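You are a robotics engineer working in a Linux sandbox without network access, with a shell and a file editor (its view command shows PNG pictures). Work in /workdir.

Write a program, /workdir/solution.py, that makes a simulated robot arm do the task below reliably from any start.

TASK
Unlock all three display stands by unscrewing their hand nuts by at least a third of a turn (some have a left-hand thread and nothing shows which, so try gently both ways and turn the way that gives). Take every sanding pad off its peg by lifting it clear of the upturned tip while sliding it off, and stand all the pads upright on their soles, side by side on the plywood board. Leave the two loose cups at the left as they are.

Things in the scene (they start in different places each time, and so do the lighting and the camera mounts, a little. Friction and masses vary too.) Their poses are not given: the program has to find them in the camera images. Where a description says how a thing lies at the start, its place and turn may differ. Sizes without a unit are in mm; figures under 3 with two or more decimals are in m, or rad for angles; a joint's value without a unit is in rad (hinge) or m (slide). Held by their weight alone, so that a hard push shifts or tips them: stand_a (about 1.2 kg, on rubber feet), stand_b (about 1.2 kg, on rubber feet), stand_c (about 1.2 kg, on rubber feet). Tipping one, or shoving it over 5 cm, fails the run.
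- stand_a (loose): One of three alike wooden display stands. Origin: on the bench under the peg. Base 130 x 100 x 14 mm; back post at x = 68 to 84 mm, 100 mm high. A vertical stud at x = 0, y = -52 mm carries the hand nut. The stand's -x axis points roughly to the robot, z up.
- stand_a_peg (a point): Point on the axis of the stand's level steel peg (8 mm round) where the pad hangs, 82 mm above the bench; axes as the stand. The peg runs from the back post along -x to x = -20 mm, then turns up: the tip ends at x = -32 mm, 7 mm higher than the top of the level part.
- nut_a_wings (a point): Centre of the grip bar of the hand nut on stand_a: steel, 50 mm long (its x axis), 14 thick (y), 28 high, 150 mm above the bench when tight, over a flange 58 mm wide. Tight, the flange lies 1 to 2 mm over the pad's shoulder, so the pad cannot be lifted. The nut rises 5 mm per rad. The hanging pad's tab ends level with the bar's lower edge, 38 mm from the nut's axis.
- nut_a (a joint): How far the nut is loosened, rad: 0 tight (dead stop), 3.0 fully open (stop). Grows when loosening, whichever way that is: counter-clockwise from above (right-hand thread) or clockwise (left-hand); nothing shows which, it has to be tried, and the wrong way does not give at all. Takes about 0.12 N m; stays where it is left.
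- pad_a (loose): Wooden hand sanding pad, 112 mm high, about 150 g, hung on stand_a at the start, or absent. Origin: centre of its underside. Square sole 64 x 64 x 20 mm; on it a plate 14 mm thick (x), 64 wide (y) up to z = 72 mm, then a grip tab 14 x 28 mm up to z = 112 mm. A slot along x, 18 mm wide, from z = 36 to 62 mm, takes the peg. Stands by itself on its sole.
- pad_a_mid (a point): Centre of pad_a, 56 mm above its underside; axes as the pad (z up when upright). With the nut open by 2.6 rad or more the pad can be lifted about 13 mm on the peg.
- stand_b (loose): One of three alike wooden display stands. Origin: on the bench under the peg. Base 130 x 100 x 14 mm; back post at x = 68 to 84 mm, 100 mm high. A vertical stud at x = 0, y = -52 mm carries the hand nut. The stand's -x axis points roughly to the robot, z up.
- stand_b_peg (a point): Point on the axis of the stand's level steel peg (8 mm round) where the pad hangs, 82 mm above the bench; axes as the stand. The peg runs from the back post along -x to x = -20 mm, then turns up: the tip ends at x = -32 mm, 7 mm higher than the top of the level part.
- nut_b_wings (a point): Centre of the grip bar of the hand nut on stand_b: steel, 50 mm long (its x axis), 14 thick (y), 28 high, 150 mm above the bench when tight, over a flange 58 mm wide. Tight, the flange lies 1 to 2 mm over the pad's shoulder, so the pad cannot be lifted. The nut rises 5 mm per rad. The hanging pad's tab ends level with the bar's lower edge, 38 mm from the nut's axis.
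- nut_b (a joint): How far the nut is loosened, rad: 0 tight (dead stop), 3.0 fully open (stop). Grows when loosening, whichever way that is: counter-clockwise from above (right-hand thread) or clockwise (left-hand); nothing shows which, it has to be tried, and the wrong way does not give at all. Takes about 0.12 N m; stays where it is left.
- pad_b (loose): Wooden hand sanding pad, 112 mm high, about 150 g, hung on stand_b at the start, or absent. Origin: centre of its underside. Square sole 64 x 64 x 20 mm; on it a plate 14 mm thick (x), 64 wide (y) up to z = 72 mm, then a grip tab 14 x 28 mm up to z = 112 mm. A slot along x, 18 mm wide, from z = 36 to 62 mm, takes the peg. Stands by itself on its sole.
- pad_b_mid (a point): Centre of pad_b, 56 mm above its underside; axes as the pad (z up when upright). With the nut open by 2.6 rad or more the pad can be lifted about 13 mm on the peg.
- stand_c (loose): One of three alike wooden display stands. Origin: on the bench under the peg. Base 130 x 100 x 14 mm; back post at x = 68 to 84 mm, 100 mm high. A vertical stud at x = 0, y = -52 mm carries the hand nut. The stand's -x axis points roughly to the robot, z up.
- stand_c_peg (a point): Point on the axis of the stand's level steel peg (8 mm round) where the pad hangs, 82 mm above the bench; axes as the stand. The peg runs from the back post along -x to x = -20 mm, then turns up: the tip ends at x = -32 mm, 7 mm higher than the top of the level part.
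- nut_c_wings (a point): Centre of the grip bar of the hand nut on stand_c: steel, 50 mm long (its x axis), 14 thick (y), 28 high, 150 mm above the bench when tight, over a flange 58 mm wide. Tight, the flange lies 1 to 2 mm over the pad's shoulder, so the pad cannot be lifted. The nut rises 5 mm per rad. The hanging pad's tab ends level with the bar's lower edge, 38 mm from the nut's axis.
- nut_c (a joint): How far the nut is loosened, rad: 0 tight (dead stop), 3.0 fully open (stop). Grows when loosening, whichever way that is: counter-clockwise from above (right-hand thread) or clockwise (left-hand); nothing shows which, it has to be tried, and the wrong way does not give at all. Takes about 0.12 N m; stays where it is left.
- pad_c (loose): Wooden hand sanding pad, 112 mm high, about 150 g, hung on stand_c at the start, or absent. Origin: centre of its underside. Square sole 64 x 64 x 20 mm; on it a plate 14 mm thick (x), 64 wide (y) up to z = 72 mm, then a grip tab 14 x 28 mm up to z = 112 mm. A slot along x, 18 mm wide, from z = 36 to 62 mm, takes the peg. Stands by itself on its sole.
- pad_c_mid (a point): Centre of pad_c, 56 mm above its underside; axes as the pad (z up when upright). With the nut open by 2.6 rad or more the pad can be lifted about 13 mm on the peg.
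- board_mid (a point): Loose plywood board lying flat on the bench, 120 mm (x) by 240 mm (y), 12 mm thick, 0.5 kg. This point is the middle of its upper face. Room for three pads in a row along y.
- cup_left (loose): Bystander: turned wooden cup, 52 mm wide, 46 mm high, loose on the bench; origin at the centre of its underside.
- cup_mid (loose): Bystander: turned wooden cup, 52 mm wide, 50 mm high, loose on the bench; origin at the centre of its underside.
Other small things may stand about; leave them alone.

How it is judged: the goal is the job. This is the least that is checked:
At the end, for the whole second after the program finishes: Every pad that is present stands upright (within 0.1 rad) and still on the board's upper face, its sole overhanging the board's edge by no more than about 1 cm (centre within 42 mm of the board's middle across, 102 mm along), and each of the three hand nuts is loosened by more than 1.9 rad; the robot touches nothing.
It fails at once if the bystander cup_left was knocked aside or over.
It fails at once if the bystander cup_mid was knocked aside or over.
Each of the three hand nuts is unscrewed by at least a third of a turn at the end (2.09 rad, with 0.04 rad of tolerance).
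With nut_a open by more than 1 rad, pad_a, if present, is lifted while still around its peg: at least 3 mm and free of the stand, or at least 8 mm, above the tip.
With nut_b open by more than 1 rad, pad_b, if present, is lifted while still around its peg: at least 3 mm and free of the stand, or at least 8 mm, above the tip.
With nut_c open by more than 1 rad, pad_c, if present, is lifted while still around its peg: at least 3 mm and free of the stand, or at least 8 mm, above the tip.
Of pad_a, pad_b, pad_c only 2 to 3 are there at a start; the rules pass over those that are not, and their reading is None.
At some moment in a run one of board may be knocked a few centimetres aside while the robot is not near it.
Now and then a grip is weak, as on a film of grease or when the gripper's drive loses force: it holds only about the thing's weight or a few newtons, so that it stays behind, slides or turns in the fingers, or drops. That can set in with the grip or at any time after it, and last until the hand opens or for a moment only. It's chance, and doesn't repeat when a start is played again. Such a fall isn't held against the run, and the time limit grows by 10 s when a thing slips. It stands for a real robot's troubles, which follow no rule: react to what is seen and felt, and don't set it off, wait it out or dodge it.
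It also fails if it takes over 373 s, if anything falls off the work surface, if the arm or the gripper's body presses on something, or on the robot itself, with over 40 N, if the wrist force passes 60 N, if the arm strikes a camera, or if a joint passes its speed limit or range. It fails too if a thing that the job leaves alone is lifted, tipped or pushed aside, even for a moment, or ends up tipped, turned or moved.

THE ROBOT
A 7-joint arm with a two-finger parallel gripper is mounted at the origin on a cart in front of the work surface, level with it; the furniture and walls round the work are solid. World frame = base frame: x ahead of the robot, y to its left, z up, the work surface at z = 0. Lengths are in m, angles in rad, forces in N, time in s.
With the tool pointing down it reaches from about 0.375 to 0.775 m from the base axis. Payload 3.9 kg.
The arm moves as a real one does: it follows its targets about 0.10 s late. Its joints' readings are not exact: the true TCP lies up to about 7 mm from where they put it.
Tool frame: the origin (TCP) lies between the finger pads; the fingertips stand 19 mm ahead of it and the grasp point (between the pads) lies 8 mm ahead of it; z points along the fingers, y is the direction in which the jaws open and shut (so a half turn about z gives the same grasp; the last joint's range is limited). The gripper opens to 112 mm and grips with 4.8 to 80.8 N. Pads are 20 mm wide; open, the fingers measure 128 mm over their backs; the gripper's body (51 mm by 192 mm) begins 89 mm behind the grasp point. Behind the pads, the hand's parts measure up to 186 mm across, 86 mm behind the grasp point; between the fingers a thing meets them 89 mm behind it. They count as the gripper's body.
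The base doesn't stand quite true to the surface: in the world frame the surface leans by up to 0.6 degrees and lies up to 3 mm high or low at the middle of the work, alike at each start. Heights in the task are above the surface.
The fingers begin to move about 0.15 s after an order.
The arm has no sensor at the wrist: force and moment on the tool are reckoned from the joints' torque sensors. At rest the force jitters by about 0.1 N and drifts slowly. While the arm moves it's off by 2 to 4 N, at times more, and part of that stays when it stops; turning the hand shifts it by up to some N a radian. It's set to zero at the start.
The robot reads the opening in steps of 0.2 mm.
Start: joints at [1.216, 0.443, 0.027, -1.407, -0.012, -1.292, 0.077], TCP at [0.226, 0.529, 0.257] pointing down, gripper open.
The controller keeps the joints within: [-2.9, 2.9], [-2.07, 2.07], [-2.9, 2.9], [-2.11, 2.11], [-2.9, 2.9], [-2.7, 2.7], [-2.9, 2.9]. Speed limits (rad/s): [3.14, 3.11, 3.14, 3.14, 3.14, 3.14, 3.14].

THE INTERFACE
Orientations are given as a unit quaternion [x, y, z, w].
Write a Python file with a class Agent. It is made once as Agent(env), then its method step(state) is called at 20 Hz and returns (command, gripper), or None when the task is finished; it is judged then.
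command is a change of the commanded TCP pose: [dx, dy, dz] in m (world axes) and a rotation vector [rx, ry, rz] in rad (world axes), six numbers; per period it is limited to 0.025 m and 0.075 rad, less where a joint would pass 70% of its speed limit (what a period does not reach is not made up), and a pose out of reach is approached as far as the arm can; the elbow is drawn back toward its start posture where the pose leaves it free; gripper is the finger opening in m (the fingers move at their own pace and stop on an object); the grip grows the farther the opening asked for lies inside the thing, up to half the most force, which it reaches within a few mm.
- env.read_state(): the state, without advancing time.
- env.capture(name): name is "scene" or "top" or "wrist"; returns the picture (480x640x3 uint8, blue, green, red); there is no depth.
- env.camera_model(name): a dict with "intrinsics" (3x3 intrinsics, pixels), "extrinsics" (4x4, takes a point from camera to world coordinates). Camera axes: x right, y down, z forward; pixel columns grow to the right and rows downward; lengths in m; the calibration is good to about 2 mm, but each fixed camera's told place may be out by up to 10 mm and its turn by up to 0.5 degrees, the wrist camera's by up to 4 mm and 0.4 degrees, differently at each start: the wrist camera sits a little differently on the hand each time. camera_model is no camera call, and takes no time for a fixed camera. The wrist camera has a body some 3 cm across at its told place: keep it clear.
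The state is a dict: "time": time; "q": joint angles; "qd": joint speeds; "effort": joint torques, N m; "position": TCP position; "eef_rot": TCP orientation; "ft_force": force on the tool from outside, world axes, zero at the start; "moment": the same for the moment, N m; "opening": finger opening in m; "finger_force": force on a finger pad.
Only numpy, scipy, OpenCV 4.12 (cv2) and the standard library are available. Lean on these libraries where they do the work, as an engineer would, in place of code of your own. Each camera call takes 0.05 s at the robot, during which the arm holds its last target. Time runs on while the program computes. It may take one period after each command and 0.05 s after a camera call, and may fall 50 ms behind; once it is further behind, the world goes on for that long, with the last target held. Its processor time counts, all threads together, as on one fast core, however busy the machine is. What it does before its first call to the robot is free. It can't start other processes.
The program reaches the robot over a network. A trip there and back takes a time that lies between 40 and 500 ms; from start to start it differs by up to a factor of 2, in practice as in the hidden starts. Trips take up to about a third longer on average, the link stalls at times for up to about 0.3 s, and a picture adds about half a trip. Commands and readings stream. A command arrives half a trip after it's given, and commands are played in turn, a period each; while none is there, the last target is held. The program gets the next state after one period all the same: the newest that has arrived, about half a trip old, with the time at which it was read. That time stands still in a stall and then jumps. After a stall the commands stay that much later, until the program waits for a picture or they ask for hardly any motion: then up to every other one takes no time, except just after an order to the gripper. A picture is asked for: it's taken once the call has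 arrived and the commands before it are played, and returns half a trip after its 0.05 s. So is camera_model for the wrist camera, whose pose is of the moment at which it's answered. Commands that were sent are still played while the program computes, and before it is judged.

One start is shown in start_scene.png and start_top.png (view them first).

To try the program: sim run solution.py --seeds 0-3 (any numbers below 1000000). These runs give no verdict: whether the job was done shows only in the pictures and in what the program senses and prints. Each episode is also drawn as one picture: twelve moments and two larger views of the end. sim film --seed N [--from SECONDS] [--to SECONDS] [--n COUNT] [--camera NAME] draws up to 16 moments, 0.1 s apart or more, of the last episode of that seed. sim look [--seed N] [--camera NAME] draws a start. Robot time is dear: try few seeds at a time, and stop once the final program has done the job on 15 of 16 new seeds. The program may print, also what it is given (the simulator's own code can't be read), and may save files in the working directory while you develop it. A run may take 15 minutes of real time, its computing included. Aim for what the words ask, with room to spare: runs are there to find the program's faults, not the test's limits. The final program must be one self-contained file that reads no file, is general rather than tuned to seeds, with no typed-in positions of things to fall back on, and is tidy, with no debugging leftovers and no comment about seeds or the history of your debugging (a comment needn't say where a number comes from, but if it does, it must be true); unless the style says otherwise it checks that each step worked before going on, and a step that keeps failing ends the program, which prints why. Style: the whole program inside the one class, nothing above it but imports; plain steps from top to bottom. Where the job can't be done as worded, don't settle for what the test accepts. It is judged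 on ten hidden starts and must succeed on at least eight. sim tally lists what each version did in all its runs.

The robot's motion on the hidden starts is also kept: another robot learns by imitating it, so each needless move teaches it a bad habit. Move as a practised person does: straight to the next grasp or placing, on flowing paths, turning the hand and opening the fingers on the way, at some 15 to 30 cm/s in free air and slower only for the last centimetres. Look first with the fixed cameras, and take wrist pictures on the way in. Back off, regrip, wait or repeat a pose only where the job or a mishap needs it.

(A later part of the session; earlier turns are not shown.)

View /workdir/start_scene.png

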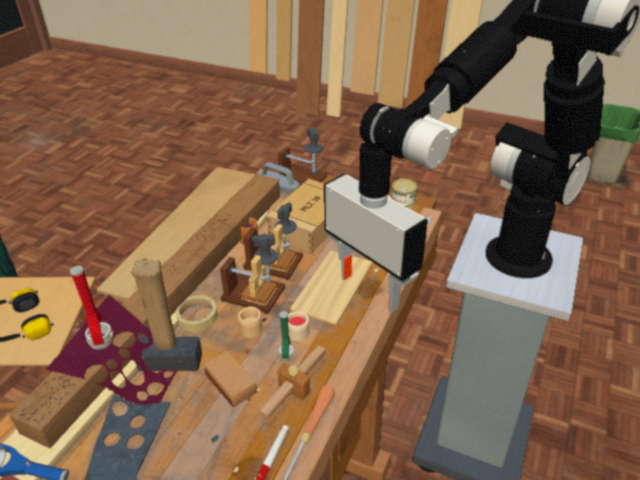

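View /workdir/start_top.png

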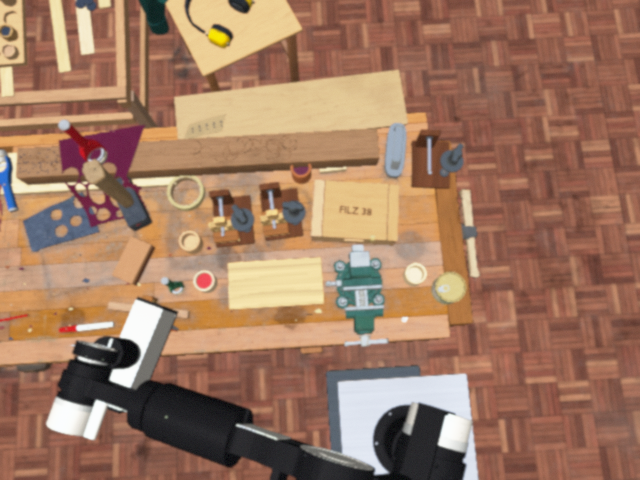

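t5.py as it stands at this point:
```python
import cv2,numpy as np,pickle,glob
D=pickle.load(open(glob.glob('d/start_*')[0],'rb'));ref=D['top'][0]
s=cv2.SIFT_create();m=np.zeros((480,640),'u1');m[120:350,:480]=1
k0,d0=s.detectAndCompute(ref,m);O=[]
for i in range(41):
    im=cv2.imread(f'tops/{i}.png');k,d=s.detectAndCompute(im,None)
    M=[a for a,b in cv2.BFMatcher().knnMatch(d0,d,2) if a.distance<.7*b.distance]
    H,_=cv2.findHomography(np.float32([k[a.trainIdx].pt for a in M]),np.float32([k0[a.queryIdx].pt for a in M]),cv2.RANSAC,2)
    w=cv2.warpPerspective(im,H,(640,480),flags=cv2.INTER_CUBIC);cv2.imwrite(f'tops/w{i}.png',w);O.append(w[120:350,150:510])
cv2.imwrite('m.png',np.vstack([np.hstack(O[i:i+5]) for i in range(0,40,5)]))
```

```bash
cd /workdir; cat > solution.py <<'E'
import itertools
from types import SimpleNamespace

import cv2
import numpy as np
from scipy.optimize import least_squares
from scipy.spatial.transform import Rotation


class Agent:
    """Unscrews the three hand nuts and stands the sanding pads in a row on the board.

    A pose is [x, y, z, roll, pitch, yaw]; the hand's is zero in roll and pitch when it points down.
    Things are found by fitting the outlines of their convex parts to the edges in a picture.
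    """

    PERIOD = 0.05
    FAST, NEAR, SLOW = 0.25, 0.10, 0.04  # m/s
    TURN_SPEED = 1.35                    # rad/s
    WRIST_RANGE = 2.82                   # usable range of the last joint
    NUT_RISE = 0.005                     # m per rad
    NUT_GRIP = (0, -0.052, 0.161)        # TCP in the stand's frame on a tight nut
    OVER_NUTS = 0.212                    # TCP height at which the fingers pass over open nuts
    PAD_HANG = 0.024                     # height of a hanging pad's sole
    PAD_GRIP = 0.098                     # TCP above the sole of a gripped pad
    PAD_LIFT = 0.0112                    # between the peg's tip and the opened flange
    LOW_CARRY, HIGH_CARRY = 0.07, 0.16   # height of the sole over cups, and over tall things
    JAWS_OPEN, JAWS_WIDE, JAWS_SHUT = 0.038, 0.068, 0.0135
    # Blue, green, red weights under which a material is brighter than what surrounds it.
    CONTRAST = {"steel": (1, 0, -1), "stand": (0, -1, 0), "rubber": (0, -2, 1), "board": (0, 1.5, -0.7)}
    PAD_PARTS = ("sole", "plate", "tab")

    def __init__(self, env):
        cv2.setNumThreads(1)
        self.env = env
        self.build_shapes()
        self.trips = []
        self.placed = []
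        self.script = self.run()

    def step(self, state):
        self.state = state
        try:
            return next(self.script, None)
        except RuntimeError as reason:
            print("Stopped:", reason)
            return None

    # ---------------------------------------------------------------- the job

    def run(self):
        self.target, self.jaws = self.hand(), self.state["opening"]
        self.survey()
        self.calibrate_wrist_camera()
        for stand in self.stands:
            yield from self.approach_nut(stand)
            yield from self.unscrew(stand)
            if stand.pad is not None:
                yield from self.take_off_peg(stand)
                yield from self.stand_on_board()
        yield from self.move((self.raised(self.target, self.OVER_NUTS), self.FAST))
        print(f"Done: three nuts unscrewed, {len(self.placed)} pads on the board.")

    def survey(self):
        """Find the stands, nearest first, and the board with the top camera."""
        view = self.picture("top")
        self.stands = sorted(self.find_stands(view), key=lambda s: np.linalg.norm(s.pose[:2] - self.target[:2]))
        self.board = self.find_board(view)

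    def calibrate_wrist_camera(self):
        """Correct the wrist camera's told place by where it sees the finger pads."""
        told = np.array(self.env.camera_model("wrist")["extrinsics"])
        self.mount = np.linalg.inv(self.matrix(self.hand())) @ told
        view = self.picture("wrist")
        view.hand = []
        rubber = self.box((-9.1, 0, -18.5), (9.1, 2.9, 33.5)) + (0, self.state["opening"] / 2, 0)

        def pads(shift):
            return [("rubber", self.apply(self.hand(), rubber * (1, side, 1) + shift)) for side in (1, -1)]

        shift, match = self.fit(view, pads, np.zeros(3), [0.01] * 3, reaches=(14, 10, 6, 3, 2))
        if match < 0.6:
            raise RuntimeError("the wrist camera does not see the fingers")
        self.mount[:3, 3] -= shift

    def approach_nut(self, stand):
        """Go above the nut and measure stand, nut and pad from there."""
        self.jaws = self.JAWS_OPEN
        yield from self.move(*self.arc_to(self.raised(self.nut_grasp(stand), self.OVER_NUTS)))
        for _ in range(3):
            view = yield from self.look()
            if self.locate_stand(view, stand, span=30) > 0.6:
                break
        else:
            raise RuntimeError("a stand is not recognised from close by")
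        stand.pad = self.hanging_pad(view, stand)

    def unscrew(self, stand):
        """Turn the nut open, taking a new hold when the wrist runs out of range or the grip fails."""
        aim, enough = (2.45, 2.25) if stand.pad is None else (2.85, 2.6)
        for _ in range(7):
            grasp = self.nut_grasp(stand)
            yield from self.move((self.raised(grasp, self.target[2] - 0.02), self.NEAR), (grasp, self.NEAR))
            yield from self.settle()
            rest = yield from self.feel()
            yield from self.grip()
            if self.holding() and not stand.thread:
                stand.thread = yield from self.try_both_ways(rest)
            if self.holding() and stand.thread:
                done = stand.opened + stand.thread * (self.target[5] - grasp[5])
                turn = min(aim - done, self.WRIST_RANGE + stand.thread * self.state["q"][6])
                end = self.target + (0, 0, 0, 0, 0, stand.thread * turn)
                end[2] += self.NUT_RISE * turn
                yield from self.move((end, self.NEAR),
                                     stop=lambda: not self.holding() or abs(self.load()[5] - rest[5]) > 0.9)
            yield from self.release(self.JAWS_OPEN)
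            view = yield from self.look()
            self.measure_nut(view, stand)
            if stand.opened >= enough:
                return
            if stand.opened < 0.2:
                stand.thread = 0
            yield from self.release(self.JAWS_WIDE)
        raise RuntimeError("a nut does not come loose")

    def try_both_ways(self, rest):
        """Return the sense in which the gripped nut gives, or 0. A light press keeps the stand still."""
        start = self.target - (0, 0, 0.0005, 0, 0, 0)
        roomy = 1 if self.state["q"][6] > 0 else -1
        for sense in (roomy, -roomy):
            def blocked():
                return sense * (rest[5] - self.load()[5]) > 0.4

            yield from self.move((start + (0, 0, 0, 0, 0, 0.06 * sense), self.SLOW), turn_speed=0.25, stop=blocked)
            yield from self.settle(stop=blocked)
            load = yield from self.feel()
            if not self.holding():
                break
            if sense * (rest[5] - load[5]) < 0.27:
                return sense
        return 0

    def take_off_peg(self, stand):
        """Grip the tab, lift the pad clear of the peg's tip and slide it off."""
        along = self.matrix(stand.pose)[:3, 0] * (1, 1, 0)
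        grasp = self.pad_grasp(np.r_[stand.pad[:3], 0, 0, stand.pose[5]])
        yield from self.move(*self.arc_to(self.raised(grasp, 0.185)), (grasp, self.NEAR))
        yield from self.settle()
        rest = yield from self.feel()
        yield from self.grip()
        yield from self.move((self.shifted(self.target, (0, 0, self.PAD_LIFT)), self.SLOW))
        view = yield from self.look()
        self.in_hand = np.array([0, 0, -self.PAD_GRIP, 0, 0, np.pi / 2])
        self.measure_held_pad(view)
        self.refine_stand(view, stand)
        off_tip = self.shifted(self.target, -0.050 * along)
        clear = self.shifted(self.target, -0.080 * along + (0, 0, 0.017))
        yield from self.move((off_tip, 0.06), (clear, self.NEAR),
                             (self.raised(clear, self.LOW_CARRY + self.PAD_GRIP), self.NEAR))

    def stand_on_board(self):
        place = self.next_place()
        if np.linalg.norm(self.target[:2] - self.board[:2]) > 0.27:
            height = self.HIGH_CARRY + self.PAD_GRIP
            yield from self.move(*self.arc_to(self.raised(place, height), height))
        view = yield from self.look()
        self.measure_held_pad(view)
        self.locate_board(view)
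        place = self.next_place()
        over = self.raised(place, self.LOW_CARRY + self.PAD_GRIP)
        yield from self.move((self.raised(over, self.target[2] - 0.02), self.FAST),
                             (self.shifted(place, (0, 0, 0.012)), 0.15), (place, 0.03))
        rest = self.load()
        for _ in range(8):
            yield from self.hold(self.lag())
            load = yield from self.feel()
            if load[2] - rest[2] > 2:
                break
            yield from self.move((self.shifted(self.target, (0, 0, -0.0015)), self.SLOW))
        pad = self.compose(self.hand(), self.in_hand)
        yield from self.release(self.JAWS_OPEN)
        view = yield from self.look()
        self.placed.append(pad)

    # ---------------------------------------------------------------- where the hand goes

    def nut_grasp(self, stand):
        """Hand pose on the nut's bar that leaves the wrist the most room to turn."""
        point = self.apply(stand.pose, self.NUT_GRIP) + (0, 0, self.NUT_RISE * stand.opened)
        bar = stand.pose[5] + stand.bar + stand.thread * stand.opened
        return np.r_[point, 0, 0, self.nearest(bar, self.wrist_middle(point) - stand.thread * 0.8)]

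    def pad_grasp(self, pad):
        """Hand pose on the tab of an upright pad."""
        point = self.apply(pad, (0, 0, self.PAD_GRIP))
        return np.r_[point, 0, 0, self.handy_yaw(pad[5] + np.pi / 2, point)]

    def next_place(self):
        """Hand pose that stands the held pad on the next place in the row."""
        point = self.apply(self.board, (0, 0.076 * (1 - len(self.placed)), 0))
        yaw = self.handy_yaw(self.board[5] + np.pi / 2, point)
        return self.compose(np.r_[point, 0, 0, yaw + np.pi / 2], self.inverse(self.in_hand))

    def handy_yaw(self, yaw, point):
        """Of the two yaws that give the same grasp, the nearer one if the wrist allows it."""
        middle = self.wrist_middle(point)
        return self.nearest(yaw, np.clip(self.target[5], middle - 0.85, middle + 0.85))

    @staticmethod
    def wrist_middle(point):
        """Yaw of the hand over a point with the last joint in mid-range."""
        return np.arctan2(point[1], point[0]) + 0.07

    def arc_to(self, goal, height=OVER_NUTS):
        """Legs of a path up to a safe height, across, and down to the goal."""
        return [(pose, self.FAST) for pose in (self.raised(self.target, height), self.raised(goal, height), goal)]

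    # ---------------------------------------------------------------- moving and feeling

    def move(self, *legs, turn_speed=TURN_SPEED, stop=lambda: False):
        """Flow through (pose, speed) legs with rounded corners. Returns False if stop() cut it short."""
        poses, times = [self.target], [0.0]
        for pose, speed in legs:
            change = pose - poses[-1]
            times.append(times[-1] + max(np.linalg.norm(change[:3]) / speed,
                                         np.linalg.norm(change[3:]) / turn_speed, 1e-6))
            poses.append(pose)
        window = np.hanning(9)[1:-1]
        ticks = np.arange(2 - len(window), times[-1] / self.PERIOD + len(window)) * self.PERIOD
        path = [np.convolve(np.interp(ticks, times, axis), window / window.sum(), "valid")
                for axis in np.transpose(poses)]
        for pose in np.transpose(path):
            if stop():
                return False
            turn = Rotation.from_euler("xyz", pose[3:]) * Rotation.from_euler("xyz", self.target[3:]).inv()
            command = np.r_[pose[:3] - self.target[:3], turn.as_rotvec()]
            self.target = pose
            yield command, self.jaws
        return True

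    def hold(self, periods, stop=lambda: False):
        for _ in range(periods):
            if stop():
                return
            yield np.zeros(6), self.jaws

    def settle(self, stop=lambda: False):
        """Wait until the readings show the hand at its target."""
        def arrived():
            error = self.compose(self.inverse(self.target), self.hand())
            return np.linalg.norm(error[:3]) < 0.002 and np.linalg.norm(error[3:]) < 0.012

        yield from self.hold(self.lag() + 10, lambda: arrived() or stop())

    def grip(self):
        self.jaws = self.JAWS_SHUT
        yield from self.hold(self.lag() + 25, self.holding)

    def release(self, opening):
        self.jaws = opening
        yield from self.hold(self.lag() + 25, lambda: self.state["opening"] > opening - 0.018)

    def holding(self):
        return self.state["finger_force"] > 2 and self.state["opening"] < 0.018

    def load(self):
        return np.r_[self.state["ft_force"], self.state["moment"]]

    def feel(self):
        """Force and moment on the tool, averaged over a few periods."""
        loads = [self.load()]
        for _ in range(3):
            yield from self.hold(1)
            loads.append(self.load())
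        return np.mean(loads, axis=0)

    def hand(self):
        turn = Rotation.from_quat(self.state["eef_rot"]) * Rotation.from_euler("x", np.pi)
        return np.r_[self.state["position"], turn.as_euler("xyz")]

    def lag(self):
        """Periods from giving a command to reading its effect."""
        return int(np.median(self.trips) / self.PERIOD) + 1

    # ---------------------------------------------------------------- finding things

    def look(self):
        yield from self.hold(3)
        return self.picture("wrist")

    def picture(self, camera):
        if camera not in self.cameras:
            self.cameras[camera] = self.env.camera_model(camera)
        model, asked = self.cameras[camera], self.env.read_state()["time"]
        image = self.env.capture(camera).astype(np.float32)
        self.state = self.env.read_state()
        self.trips.append(self.state["time"] - asked)
        view = SimpleNamespace(image=image, lens=np.array(model["intrinsics"]),
                               place=np.array(model["extrinsics"]), hand=[], rows=len(image))
        if camera == "wrist":
            half = (0, self.state["opening"] / 2, 0)
            view.place = self.matrix(self.hand()) @ self.mount
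            view.hand = [("hand", self.apply(self.hand(), (part + half) * (1, side, 1)))
                         for part in self.finger_shape for side in (1, -1)]
            view.rows = int(self.project(view, self.apply(self.hand(), [(0.027, 0, 0.081)]))[0, 1])
        return view

    def find_stands(self, view):
        """Try the stand's model at each steel-grey blob within reach and keep the best three."""
        blue, green, red = cv2.split(cv2.GaussianBlur(view.image, (0, 0), 1))
        grey = (blue > 0.8 * red) & (green < 1.35 * red) & (green < 135) & (green > 25)
        grey = cv2.morphologyEx(grey.astype(np.uint8), cv2.MORPH_OPEN, np.ones((9, 9), np.uint8))
        found = []
        for pixel in cv2.connectedComponentsWithStats(grey)[3][1:]:
            nut = self.on_level(view, pixel, 0.11)
            if not 0.35 < np.hypot(*nut[:2]) < 0.8:
                continue
            guesses = [np.array([nut[0] - 0.052 * np.sin(yaw), nut[1] + 0.052 * np.cos(yaw), 0, 0, 0, yaw])
                       for yaw in np.arange(-0.9, 0.91, 0.15)]
            score, pose = self.search(view, lambda p: self.stand_parts(p, 0, 0, True), guesses, span=6)
            found.append((score, SimpleNamespace(pose=pose, bar=0, opened=0, thread=0, pad=None)))
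        stands = [stand for _, stand in sorted(found, key=lambda entry: -entry[0])[:3]]
        if len(stands) < 3 or min(self.locate_stand(view, stand, span=2, level=True) for stand in stands) < 0.4:
            raise RuntimeError("the top camera does not show three stands")
        return stands

    def locate_stand(self, view, stand, span, level=False):
        """Measure a locked stand and the direction of its nut's bar. Returns the match."""
        _, stand.pose = self.search(view, lambda p: self.stand_parts(p, stand.bar, 0, True), [stand.pose], span)
        self.refine_stand(view, stand, level, reaches=(6, 4))
        stand.bar = max(np.arange(0, np.pi, 0.2),
                        key=lambda bar: self.nut_score(view, self.stand_parts(stand.pose, bar, 0, True)))
        return self.refine_stand(view, stand, level)

    def refine_stand(self, view, stand, level=False, reaches=(4, 3, 2)):
        """Fit the stand's pose and the nut's turn; with level, the stand is kept flat on the bench."""
        def parts(x):
            opened = stand.opened + stand.thread * x[6]
            return self.stand_parts(x[:6], stand.bar + stand.thread * stand.opened + x[6], opened, True)

        slack = 1e-4 if level else 0.01
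        x, match = self.fit(view, parts, np.r_[stand.pose, 0], (0.02, 0.02, slack, slack, slack, 0.2, 0.5), reaches)
        stand.pose = x[:6]
        if stand.thread:
            stand.opened += stand.thread * x[6]
        else:
            stand.bar += x[6]
        return match

    def measure_nut(self, view, stand):
        """See how far the nut has really turned on its stand."""
        def parts(opened):
            return self.stand_parts(stand.pose, stand.bar + stand.thread * opened, opened, True)

        stand.opened = max(np.arange(0, 3.01, 0.15), key=lambda opened: self.nut_score(view, parts(opened)))
        if self.refine_stand(view, stand, reaches=(8, 5, 3, 2)) < 0.5:
            raise RuntimeError("a stand is not where it was before its nut was turned")

    def nut_score(self, view, parts):
        """How much better steel-grey pixels than others fill the model's steel parts."""
        steel = [index for index, (material, _) in enumerate(parts) if material == "steel"]
        blue, _, red = view.image[np.isin(self.render(view, parts)[0], steel, kind="sort")].T
        return np.sum(np.where(blue > 0.8 * red, 1, -1))

    def hanging_pad(self, view, stand):
        """Pose of the pad on a stand, or None if the dark base shows where it would hang."""
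        base = self.render(view, self.stand_parts(stand.pose, stand.bar, 0, False))[0] == 0
        bare = self.render(view, self.stand_parts(stand.pose, stand.bar, 0, True))[0] == 0
        green = view.image[..., 1]
        if np.percentile(green[base & ~bare], 70) < 1.4 * np.median(green[bare]):
            return None
        return self.shifted(stand.pose, (0, 0, self.PAD_HANG))

    def measure_held_pad(self, view):
        hand = self.hand()
        self.in_hand, match = self.fit(view, lambda x: self.pad_parts(self.compose(hand, x)), self.in_hand,
                                       (0.005, 0.0005, 0.01, 0.05, 0.005, 0.005), reaches=(6, 4, 2, 2))
        return match

    def find_board(self, view):
        """Try the board's outline on the yellowest board-sized patches within reach."""
        yellow = view.image[..., 1] / (view.image[..., 2] + 30)
        patches = cv2.blur(yellow, (70, 34)) - 1.5 * np.sqrt(np.abs(
            cv2.blur(yellow ** 2, (70, 34)) - cv2.blur(yellow, (70, 34)) ** 2))
        rows, columns = np.nonzero(patches == cv2.dilate(patches, np.ones((41, 41), np.uint8)))
        order = np.argsort(-patches[rows, columns])
        points = [self.on_level(view, pixel, 0.012) for pixel in zip(columns[order], rows[order])]
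        points = [point for point in points if 0.3 < np.hypot(*point[:2]) < 0.8][:3]
        guesses = [np.r_[point, 0, 0, yaw] for point in points for yaw in np.arange(-0.3, 0.31, 0.075)]
        _, pose = self.search(view, self.board_parts, guesses, span=18)
        pose, match = self.fit(view, self.board_parts, pose, (0.02, 0.02, 1e-4, 1e-4, 1e-4, 0.2))
        if match < 0.5:
            raise RuntimeError("the top camera does not show the board")
        return pose

    def locate_board(self, view):
        view.hand = view.hand + [("hand", p) for _, p in self.pad_parts(self.compose(self.hand(), self.in_hand))]
        guesses = [self.board + (0, 0, 0, 0, 0, yaw) for yaw in (-0.03, 0, 0.03)]
        _, pose = self.search(view, self.board_parts, guesses, span=30)
        self.board, match = self.fit(view, self.board_parts, pose, (0.02, 0.02, 0.005, 0.003, 0.003, 0.2))
        return match

    # ---------------------------------------------------------------- matching outlines to edges

    def search(self, view, parts, guesses, span):
        """Slide each guess's outline up to span pixels over the picture. Returns the best score and pose."""
        steps = np.arange(-span, span + 1, 2, dtype=np.float32)
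        shifts = np.stack(np.meshgrid(steps, steps), -1).reshape(-1, 2)
        best = 0, guesses[0]
        for pose in guesses:
            scores, count = np.zeros(len(shifts)), 10
            for edge in self.outline(view, parts(pose), spacing=5):
                inner, outer = (self.sample(view.image, (edge.pixels + side * edge.normals)[:, None] + shifts)
                                for side in (-2, 2))
                scores += np.clip(self.contrast(edge.material, inner - outer), -30, 30).sum(0)
                count += len(edge.pixels)
            if scores.max() / count > best[0]:
                pixel = self.project(view, pose[None, :3])[0] + shifts[scores.argmax()]
                best = scores.max() / count, np.r_[self.on_level(view, pixel, pose[2]), pose[3:]]
        return best

    def fit(self, view, parts, guess, slack, reaches=(4, 3, 2)):
        """Adjust x, within about slack of the guess, until the outline of parts(x) lies on edges.

        Returns x and the match: the share of the outline that has an edge within a pixel.
        """
        x = guess = np.array(guess, float)
        for reach in reaches:
            edges = self.outline(view, parts(x), spacing=3)
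            if not edges:
                return x, 0
            targets, seen = map(np.concatenate, zip(*(self.nearest_edges(view, edge, reach) for edge in edges)))
            normals = np.concatenate([edge.normals for edge in edges])

            def misses(trial):
                model = parts(trial)
                points = np.concatenate([edge.blend @ model[edge.part][1] for edge in edges])
                return seen * np.sum((self.project(view, points) - targets) * normals, axis=1)

            def cost(trial):
                miss = misses(trial)
                return np.r_[miss / (1 + (4 * miss / reach) ** 2) ** 0.4, (trial - guess) / slack]

            x = least_squares(cost, x, x_scale=slack, max_nfev=5).x
        return x, np.mean(seen & (np.abs(misses(x)) < 1))

    def nearest_edges(self, view, edge, reach):
        """The strongest edge across each outline point, and whether there is one."""
        steps = np.arange(-reach - 0.5, reach + 0.6, 0.5)
        profile = self.sample(view.image, edge.pixels[:, None] + edge.normals[:, None] * steps[:, None])
        slope, steps = self.contrast(edge.material, profile[:, :-2] - profile[:, 2:]).clip(1e-6), steps[1:-1]
        peak = slope * (np.abs(steps - steps[slope.argmax(1), None]) < 1.1)
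        return edge.pixels + edge.normals * (peak @ steps / peak.sum(1))[:, None], slope.max(1) > 6

    def contrast(self, material, difference):
        if material in self.CONTRAST:
            return difference @ np.float32(self.CONTRAST[material])
        return np.abs(difference) @ np.float32((0.33, 0.33, 0.33))

    def outline(self, view, parts, spacing):
        """Visible points, with outward normals, on the border of each part against another material."""
        labels, hulls = self.render(view, parts)
        edges = []
        for index, ((material, vertices), (corners, ids)) in enumerate(zip(parts, hulls)):
            if material not in self.CONTRAST and material not in self.PAD_PARTS:
                continue
            sides = np.roll(corners, -1, axis=0) - corners
            lengths = np.linalg.norm(sides, axis=1)
            ends = np.r_[0, np.cumsum(lengths)]
            share, side = np.modf(np.interp(np.arange(0, min(ends[-1] - 0.1, 3000), spacing), ends, range(len(ends))))
            side = side.astype(int)
            pixels = corners[side] + sides[side] * share[:, None]
            normals = sides[side, ::-1] * (1, -1) / lengths[side, None]
            across = pixels[:, None] + normals[:, None] * np.array([[-1.5], [2], [4]])
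            found = cv2.remap(labels, across.astype(np.float32), None, cv2.INTER_NEAREST, borderValue=254)
            behind = np.arange(256) == 255
            behind[:index] = [other != material for other, _ in parts[:index]]
            keep = np.flatnonzero((found[:, 0] == index) & behind[found[:, 1:]].all(1))
            if len(keep):
                blend, rows = np.zeros((len(keep), len(vertices))), np.arange(len(keep))
                blend[rows, ids[side[keep]]] = 1 - share[keep]
                blend[rows, np.roll(ids, -1)[side[keep]]] = share[keep]
                edges.append(SimpleNamespace(part=index, material=material, blend=blend,
                                             pixels=np.float32(pixels[keep]), normals=np.float32(normals[keep])))
        return edges

    def render(self, view, parts):
        """Paint the parts' indices, later ones on top; 255 is background, 254 the gripper's body."""
        labels, hulls = np.full(view.image.shape[:2], 255, np.uint8), []
        for index, (_, vertices) in enumerate(parts + view.hand):
            pixels = self.project(view, vertices).astype(np.float32)
            ids = cv2.convexHull(pixels, returnPoints=False)[:, 0]
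            cv2.fillConvexPoly(labels, np.round(pixels[ids] * 16).astype(np.int32), index, shift=4)
            hulls.append((pixels[ids], ids))
        labels[view.rows:] = 254
        return labels, hulls

    @staticmethod
    def sample(image, pixels):
        return cv2.remap(image, np.asarray(pixels, np.float32), None, cv2.INTER_LINEAR,
                         borderMode=cv2.BORDER_REPLICATE)

    @staticmethod
    def project(view, points):
        rays = (points - view.place[:3, 3]) @ view.place[:3, :3] @ view.lens.T
        return rays[:, :2] / rays[:, 2:].clip(0.02)

    @staticmethod
    def on_level(view, pixel, height):
        """The point at a given height that a pixel shows."""
        ray = view.place[:3, :3] @ np.linalg.solve(view.lens, (*pixel, 1))
        return view.place[:3, 3] + ray * (height - view.place[2, 3]) / ray[2]

    # ---------------------------------------------------------------- shapes (sizes in mm)

    def build_shapes(self):
        self.cameras = {}
        self.base_shape = self.box((-40, -68, 1), (90, 32, 14), 3)
        self.post_shape = self.box((68, -25, 10), (84, 25, 100), 3)
        self.peg_shape = self.cylinder(4, -20, 64)[:, (2, 0, 1)] + (0, 0, 0.082)
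        self.stud_shape = [self.cylinder(*size) + (0, -0.052, 0) for size in ((11, 14, 18), (5, 14, 100))]
        self.nut_shape = [self.cylinder(28.8, 98.3, 103.7), self.cylinder(13.2, 100, 157),
                          self.box((-25, -7, 136), (25, 7, 164), 5)]
        self.pad_shape = [self.box((-32, -32, 0), (32, 32, 20), 1.5), self.box((-7, -32, 19), (7, 32, 72), 2),
                          self.box((-7, -14, 70), (7, 14, 112), 3)]
        self.board_shape = self.box((-59.5, -119.5, -1), (59.5, 119.5, 0))
        self.finger_shape = [self.box((-11, -0.5, -20), (11, 9, 35)), self.box((-11, 2, 12), (11, 18, 75)),
                             self.box((-18, 10, 70), (18, 65, 80))]

    def stand_parts(self, pose, bar, opened, with_pad):
        """(material, vertices) of a stand from the bottom up; the pad only hides what is under it."""
        nut = (0, -0.052, self.NUT_RISE * opened, 0, 0, bar)
        flange, hub, wings = (("steel", self.apply(nut, part)) for part in self.nut_shape)
        sole, plate, tab = (("cover", part + (0, 0, self.PAD_HANG)) for part in self.pad_shape)
        parts = [("stand", self.base_shape), *(("stud", part) for part in self.stud_shape), sole,
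                 ("steel", self.peg_shape), ("stand", self.post_shape), plate, flange, tab, hub, wings]
        frame = self.matrix(pose)
        return [(material, part @ frame[:3, :3].T + frame[:3, 3])
                for material, part in parts if with_pad or material != "cover"]

    def pad_parts(self, pose):
        return [(name, self.apply(pose, part)) for name, part in zip(self.PAD_PARTS, self.pad_shape)]

    def board_parts(self, pose):
        return [("board", self.apply(pose, self.board_shape))]

    @staticmethod
    def box(low, high, rounding=0):
        low, high = np.array(low), np.array(high)
        bits = np.array(list(itertools.product((0, 1), repeat=3)))
        corner = (high - low) / 2 + rounding * (bits[1:] / np.linalg.norm(bits[1:], axis=1)[:, None] - 1)
        return np.unique(((low + high) / 2 + (2 * bits[:, None] - 1) * corner).reshape(-1, 3), axis=0) / 1000

    @staticmethod
    def cylinder(radius, bottom, top):
        return np.array([(radius * np.cos(angle), radius * np.sin(angle), z)
                         for z in (bottom, top) for angle in np.arange(32) * np.pi / 16]) / 1000

    # ---------------------------------------------------------------- poses

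    @staticmethod
    def matrix(pose):
        frame = np.eye(4)
        frame[:3, :3], frame[:3, 3] = Rotation.from_euler("xyz", pose[3:]).as_matrix(), pose[:3]
        return frame

    @staticmethod
    def pose_of(frame):
        return np.r_[frame[:3, 3], Rotation.from_matrix(frame[:3, :3]).as_euler("xyz")]

    def apply(self, pose, points):
        frame = self.matrix(pose)
        return points @ frame[:3, :3].T + frame[:3, 3]

    def compose(self, outer, inner):
        return self.pose_of(self.matrix(outer) @ self.matrix(inner))

    def inverse(self, pose):
        return self.pose_of(np.linalg.inv(self.matrix(pose)))

    @staticmethod
    def shifted(pose, offset):
        return np.r_[pose[:3] + offset, pose[3:]]

    @staticmethod
    def raised(pose, height):
        return np.r_[pose[:2], max(pose[2], height), pose[3:]]

    @staticmethod
    def nearest(angle, reference):
        """The angle, give or take half turns, closest to the reference."""
        return angle + np.pi * np.round((reference - angle) / np.pi)
E
python3 - <<'E'
s=open('solution.py').read()
s=s.replace("        self.cameras = {}\n","").replace("        self.trips = []\n","        self.cameras = {name: env.camera_model(name) for name in (\"top\", \"scene\", \"wrist\")}\n        self.trips = []\n")
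s=s.replace("""        if camera not in self.cameras:
            self.cameras[camera] = self.env.camera_model(camera)
""","").replace('self.env.camera_model("wrist")["ext','self.cameras["wrist"]["ext')
open('solution.py','w').write(s)
E
cat > off.py <<'E'
import pickle,glob,cv2,numpy as np,time
from solution import *
np.set_printoptions(precision=3,suppress=True,linewidth=200)
def overlay(A,view,parts,f=2,hand=True):
    I=cv2.resize(view.image.astype('u1'),None,fx=f,fy=f,interpolation=cv2.INTER_CUBIC)
    for e in A.outline(view,parts,2):
        for m in e.pixels: cv2.circle(I,tuple(np.round((m+.5)*f-.5).astype(int).tolist()),1,(255,0,0),-1)
    if hand:
        for c,_ in A.render(view,[])[1]: cv2.polylines(I,[np.round((c+.5)*f).astype('i4')],True,(0,255,0))
        cv2.line(I,(0,view.rows*f),(640*f,view.rows*f),(0,255,0))
    return I
class Env:
    def __init__(s): s.D=pickle.load(open(glob.glob('d/start_*')[0],'rb'));s.im={k:s.D[k][0] for k in('top','scene','wrist')};s.st=s.D['st']
    def camera_model(s,n): return s.D[n][1]
    def capture(s,n): return s.im[n]
    def read_state(s): return s.st
E
cat > t6.py <<'E'
from off import *
class B(Agent):
    def fit(s,*a,**k):
        x,m=super().fit(*a,**k);s.m.append(m);return x,m
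    def search(s,*a,**k):
        x=super().search(*a,**k);s.s.append(x[0]);return x
O=[]
for i in range(41):
    e=Env();e.im['top']=cv2.imread(f'tops/w{i}.png');A=B(e);A.m=[];A.s=[];A.state=e.st;A.target=A.hand();t=time.process_time()
    try:A.survey()
    except RuntimeError as r: print(i,r,A.m,A.s);continue
    print(i,'%.2f'%(time.process_time()-t),np.array(A.m)[[1,3,5,6]].round(2),np.round(A.s).astype(int),*[s.pose[[0,1,5]] for s in A.stands],A.board[[0,1,5]])
    v=A.picture('top');O.append(overlay(A,v,A.board_parts(A.board)+sum([A.stand_parts(s.pose,s.bar,0,True) for s in A.stands],[]))[280:700,380:1020])
cv2.imwrite('m.png',np.vstack([np.hstack(O[i:i+3]) for i in range(0,12,3)]))
m=np.linalg.inv(A.matrix(A.hand()))@A.cameras['wrist']['extrinsics'];A.calibrate_wrist_camera();print(m[:3,:3].T@(A.mount-m)[:3,3]*1000,A.m[-1])
l,p=pickle.load(open('d/p1.pkl','rb'));e.im['wrist']=p[2][1];e.st=p[2][3];cv2.imwrite('m2.png',overlay(A,A.picture('wrist'),[]))
E
python3 t6.py
```

View /workdir/m.png

View /workdir/m2.png

```text
0 1.33 [0.95 0.89 0.87 0.99] [23 24 22  8  5  7  8  3 24 22 23 25] [0.568 0.423 0.04 ] [ 0.575  0.287 -0.105] [ 0.533 -0.083 -0.239] [0.399 0.303 0.108]
1 1.27 [0.95 0.95 0.91 1.  ] [23 23 21  6  9 10  3 23 23 22 26] [0.543 0.419 0.087] [0.568 0.295 0.001] [ 0.53  -0.085 -0.338] [ 0.38   0.306 -0.062]
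2 1.24 [0.96 0.92 0.88 1.  ] [22 24 24  8  8  8  5 23 24 22 26] [ 0.558  0.422 -0.097] [ 0.552  0.287 -0.09 ] [ 0.513 -0.108  0.219] [0.323 0.348 0.039]
3 1.49 [0.97 0.94 0.82 0.95] [24 22 23  7  8  7  9  7  4 24 23 22 23] [0.532 0.419 0.011] [0.541 0.287 0.002] [ 0.54  -0.093 -0.161] [0.363 0.305 0.054]
4 2.18 [0.98 0.96 0.9  0.98] [23 22 24  7  7  8  7  9  7  4  5 23 23 22 25] [ 0.528  0.422 -0.031] [ 0.572  0.288 -0.099] [ 0.551 -0.084 -0.061] [ 0.367  0.292 -0.094]
5 1.76 [0.88 0.9  0.91 1.  ] [22 22 25  8  5  8  8  4 25 22 23 25] [ 0.53   0.418 -0.053] [ 0.585  0.292 -0.091] [ 0.572 -0.111 -0.021] [0.336 0.346 0.086]
6 1.55 [0.88 0.86 0.96 0.95] [22 24 22  8  8  8  9  7  4  6 24 22 22 21] [0.577 0.42  0.062] [ 0.569  0.287 -0.04 ] [ 0.614 -0.105  0.031] [0.409 0.297 0.077]
7 1.42 [0.96 0.89 0.95 1.  ] [23 23 22  7  5  8  9  3 23 23 22 26] [0.543 0.422 0.017] [ 0.574  0.293 -0.048] [ 0.56  -0.089 -0.303] [0.397 0.301 0.088]
8 1.61 [0.93 0.97 0.83 1.  ] [23 24  8 25  7  7  8  7  5 25 24 23 24] [ 0.481  0.462 -0.124] [ 0.478  0.318 -0.072] [ 0.534 -0.087 -0.038] [ 0.321  0.365 -0.032]
9 1.35 [0.94 0.94 0.93 0.98] [24 23 24  7  6  8 10  3 24 24 23 26] [0.553 0.423 0.022] [0.552 0.285 0.065] [ 0.6   -0.095 -0.033] [ 0.358  0.314 -0.092]
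10 1.18 [0.93 0.97 0.86 1.  ] [23 24 23  6  7  3 23 23 23 25] [0.544 0.417 0.009] [0.555 0.285 0.085] [ 0.519 -0.109  0.091] [0.409 0.295 0.017]
11 1.31 [0.92 0.94 0.88 0.99] [21 23 23  7  6  7 23 23 21 26] [ 0.574  0.418 -0.086] [ 0.544  0.289 -0.099] [ 0.618 -0.085 -0.082] [0.347 0.31  0.065]
12 1.29 [0.9  0.91 0.91 0.99] [24 22 24  8  6  9  7  3 24 24 22 26] [0.569 0.42  0.031] [0.557 0.294 0.034] [ 0.587 -0.093 -0.127] [ 0.407  0.304 -0.011]
13 1.30 [0.95 0.88 0.92 0.99] [22 24 22  8  6 24 22 23 24] [ 0.577  0.42  -0.061] [0.572 0.287 0.018] [ 0.534 -0.095  0.016] [ 0.351  0.308 -0.114]
14 1.35 [0.85 0.9  0.87 0.98] [23 24 20  7  9  9  5 24 23 21 25] [0.525 0.418 0.22 ] [ 0.583  0.291 -0.096] [ 0.524 -0.094 -0.233] [0.374 0.282 0.009]
15 1.34 [0.89 0.87 0.9  0.99] [22 24 23  4 24 22 22 24] [ 0.572  0.419 -0.137] [ 0.578  0.292 -0.101] [ 0.509 -0.1    0.009] [0.41  0.309 0.011]
16 2.09 [0.92 0.9  0.87 1.  ] [24 23 22  4  8  8 24 23 22 26] [0.558 0.414 0.066] [0.57  0.289 0.03 ] [ 0.518 -0.089 -0.296] [ 0.333  0.297 -0.026]
17 1.49 [0.96 0.96 0.92 0.98] [21 24 23  6  6  9  7 24 23 21 24] [ 0.538  0.42  -0.005] [ 0.572  0.292 -0.077] [ 0.604 -0.089 -0.101] [ 0.344  0.312 -0.121]
18 2.51 [0.92 0.89 0.92 1.  ] [21 24 23  6  9  8 10  8  5 24 23 21 26] [0.576 0.42  0.039] [ 0.56   0.292 -0.093] [ 0.644 -0.097 -0.216] [0.321 0.312 0.006]
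19 1.27 [0.92 0.96 0.91 1.  ] [22 24 24  6  5 24 24 22 26] [ 0.543  0.422 -0.096] [ 0.562  0.293 -0.02 ] [ 0.627 -0.093 -0.235] [0.405 0.3   0.101]
20 the top camera does not show three stands [np.float64(0.8823529411764706), np.float64(0.891566265060241), np.float64(0.8554216867469879), np.float64(0.9146341463414634), np.float64(0.19607843137254902), np.float64(0.21428571428571427)] [np.float64(23.522123579545454), np.float64(23.85743842690678), np.float64(7.3713262648809526), np.float64(8.251534598214286), np.float64(7.751375440140845), np.float64(8.754775791952055), np.float64(8.596225792253522), np.float64(5.275179036458334), np.float64(23.653875942887932), np.float64(23.522123579545454), np.float64(8.37265353732639)]
21 1.74 [0.9  0.96 0.94 1.  ] [21 22 24  6 24 23 21 25] [0.575 0.424 0.084] [0.571 0.29  0.055] [ 0.505 -0.096  0.108] [ 0.361  0.302 -0.019]
22 1.71 [0.94 0.92 0.83 1.  ] [23 24 23  7  8  9  7  5 24 23 23 26] [ 0.55   0.424 -0.096] [0.558 0.286 0.059] [ 0.494 -0.101 -0.031] [0.371 0.304 0.061]
23 1.47 [0.93 0.91 0.86 1.  ] [22 23 24  5  9  7 24 23 22 26] [ 0.576  0.419 -0.081] [ 0.581  0.289 -0.021] [ 0.601 -0.09   0.037] [ 0.33   0.311 -0.006]
24 1.52 [0.84 0.92 0.9  0.97] [23 23 24  4  7  8 24 23 22 26] [ 0.548  0.42  -0.078] [ 0.564  0.294 -0.014] [ 0.508 -0.091  0.015] [ 0.369  0.305 -0.067]
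25 1.39 [0.97 0.98 0.91 0.97] [22 23 22  7  8  3 23 23 22 23] [0.527 0.416 0.051] [0.546 0.284 0.073] [ 0.584 -0.097 -0.238] [ 0.403  0.302 -0.109]
26 1.62 [0.91 0.88 0.88 0.98] [22 24 24  8  3  8 24 24 22 25] [ 0.56   0.431 -0.128] [ 0.567  0.286 -0.047] [ 0.593 -0.09  -0.197] [ 0.414  0.277 -0.068]
27 1.61 [0.93 0.95 0.92 1.  ] [23 23 23  8  5  8  7  4 23 22 23 26] [0.526 0.418 0.173] [ 0.578  0.287 -0.043] [ 0.537 -0.084 -0.423] [0.333 0.294 0.088]
28 1.92 [0.9  0.86 0.88 0.98] [24 23 23  7  9  9  9  8  4  3  5 24 23 23 25] [0.542 0.422 0.135] [ 0.581  0.292 -0.089] [ 0.617 -0.094  0.014] [0.332 0.319 0.044]
29 1.69 [0.91 0.98 0.91 0.98] [23 24 24  7  8  7  8  7  5 24 24 23 25] [ 0.573  0.43  -0.298] [ 0.539  0.289 -0.055] [ 0.564 -0.102 -0.156] [0.344 0.318 0.016]
30 1.37 [0.98 0.87 0.85 1.  ] [23 22 25  7  4  6 24 23 22 24] [0.491 0.417 0.038] [0.576 0.286 0.048] [ 0.555 -0.101 -0.05 ] [0.325 0.367 0.032]
31 1.74 [0.93 0.92 0.86 0.99] [22 24 25  7  7  6  9  8  4  3  6 25 24 22 25] [ 0.537  0.418 -0.014] [ 0.545  0.289 -0.054] [ 0.587 -0.095 -0.01 ] [0.348 0.31  0.048]
32 1.71 [0.92 0.97 0.88 1.  ] [ 9 24 24 23  8  8  9  8  7  5 24 24 23 25] [0.535 0.422 0.026] [0.544 0.292 0.015] [ 0.524 -0.103  0.137] [0.355 0.312 0.013]
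33 1.47 [0.94 0.9  0.84 0.99] [25 22 21  9  9  8  4  2  6 25 22 22 26] [0.556 0.419 0.008] [ 0.563  0.292 -0.096] [ 0.507 -0.082 -0.27 ] [ 0.39   0.313 -0.069]
34 1.40 [0.94 0.96 0.89 0.97] [24 22 23  7  6  6 24 23 21 26] [0.59  0.416 0.003] [ 0.574  0.284 -0.006] [ 0.611 -0.08  -0.099] [ 0.398  0.306 -0.052]
35 1.42 [0.95 0.96 0.93 1.  ] [24 23 22  9  5  6 25 23 22 25] [ 0.585  0.412 -0.002] [ 0.556  0.285 -0.029] [ 0.54  -0.107 -0.04 ] [ 0.338  0.317 -0.106]
36 1.35 [0.95 0.89 0.93 0.99] [22 23 23  4 23 23 22 25] [ 0.562  0.42  -0.03 ] [0.547 0.288 0.065] [ 0.512 -0.101  0.216] [ 0.345  0.303 -0.025]
37 1.74 [0.88 0.94 0.95 1.  ] [23 24 23  8  5  8 10  5 24 23 23 25] [ 0.568  0.428 -0.225] [ 0.555  0.286 -0.079] [ 0.601 -0.086 -0.031] [0.363 0.297 0.055]
38 1.41 [0.88 0.95 0.85 1.  ] [23 25 22  5 25 23 22 25] [ 0.567  0.431 -0.193] [0.566 0.287 0.017] [ 0.495 -0.098 -0.022] [0.394 0.299 0.038]
39 1.40 [0.91 0.96 0.9  0.99] [25 24 21  4  8  9 25 24 21 25] [ 0.574  0.428 -0.218] [ 0.552  0.292 -0.038] [ 0.496 -0.094 -0.073] [0.398 0.294 0.021]
40 1.38 [0.93 0.94 0.85 1.  ] [21 24 24  6  3 10  7 24 24 20 26] [0.553 0.42  0.051] [0.563 0.294 0.075] [ 0.676 -0.102 -0.109] [ 0.408  0.301 -0.009]
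[-1.199 -2.757  2.422] 0.9302325581395349
```

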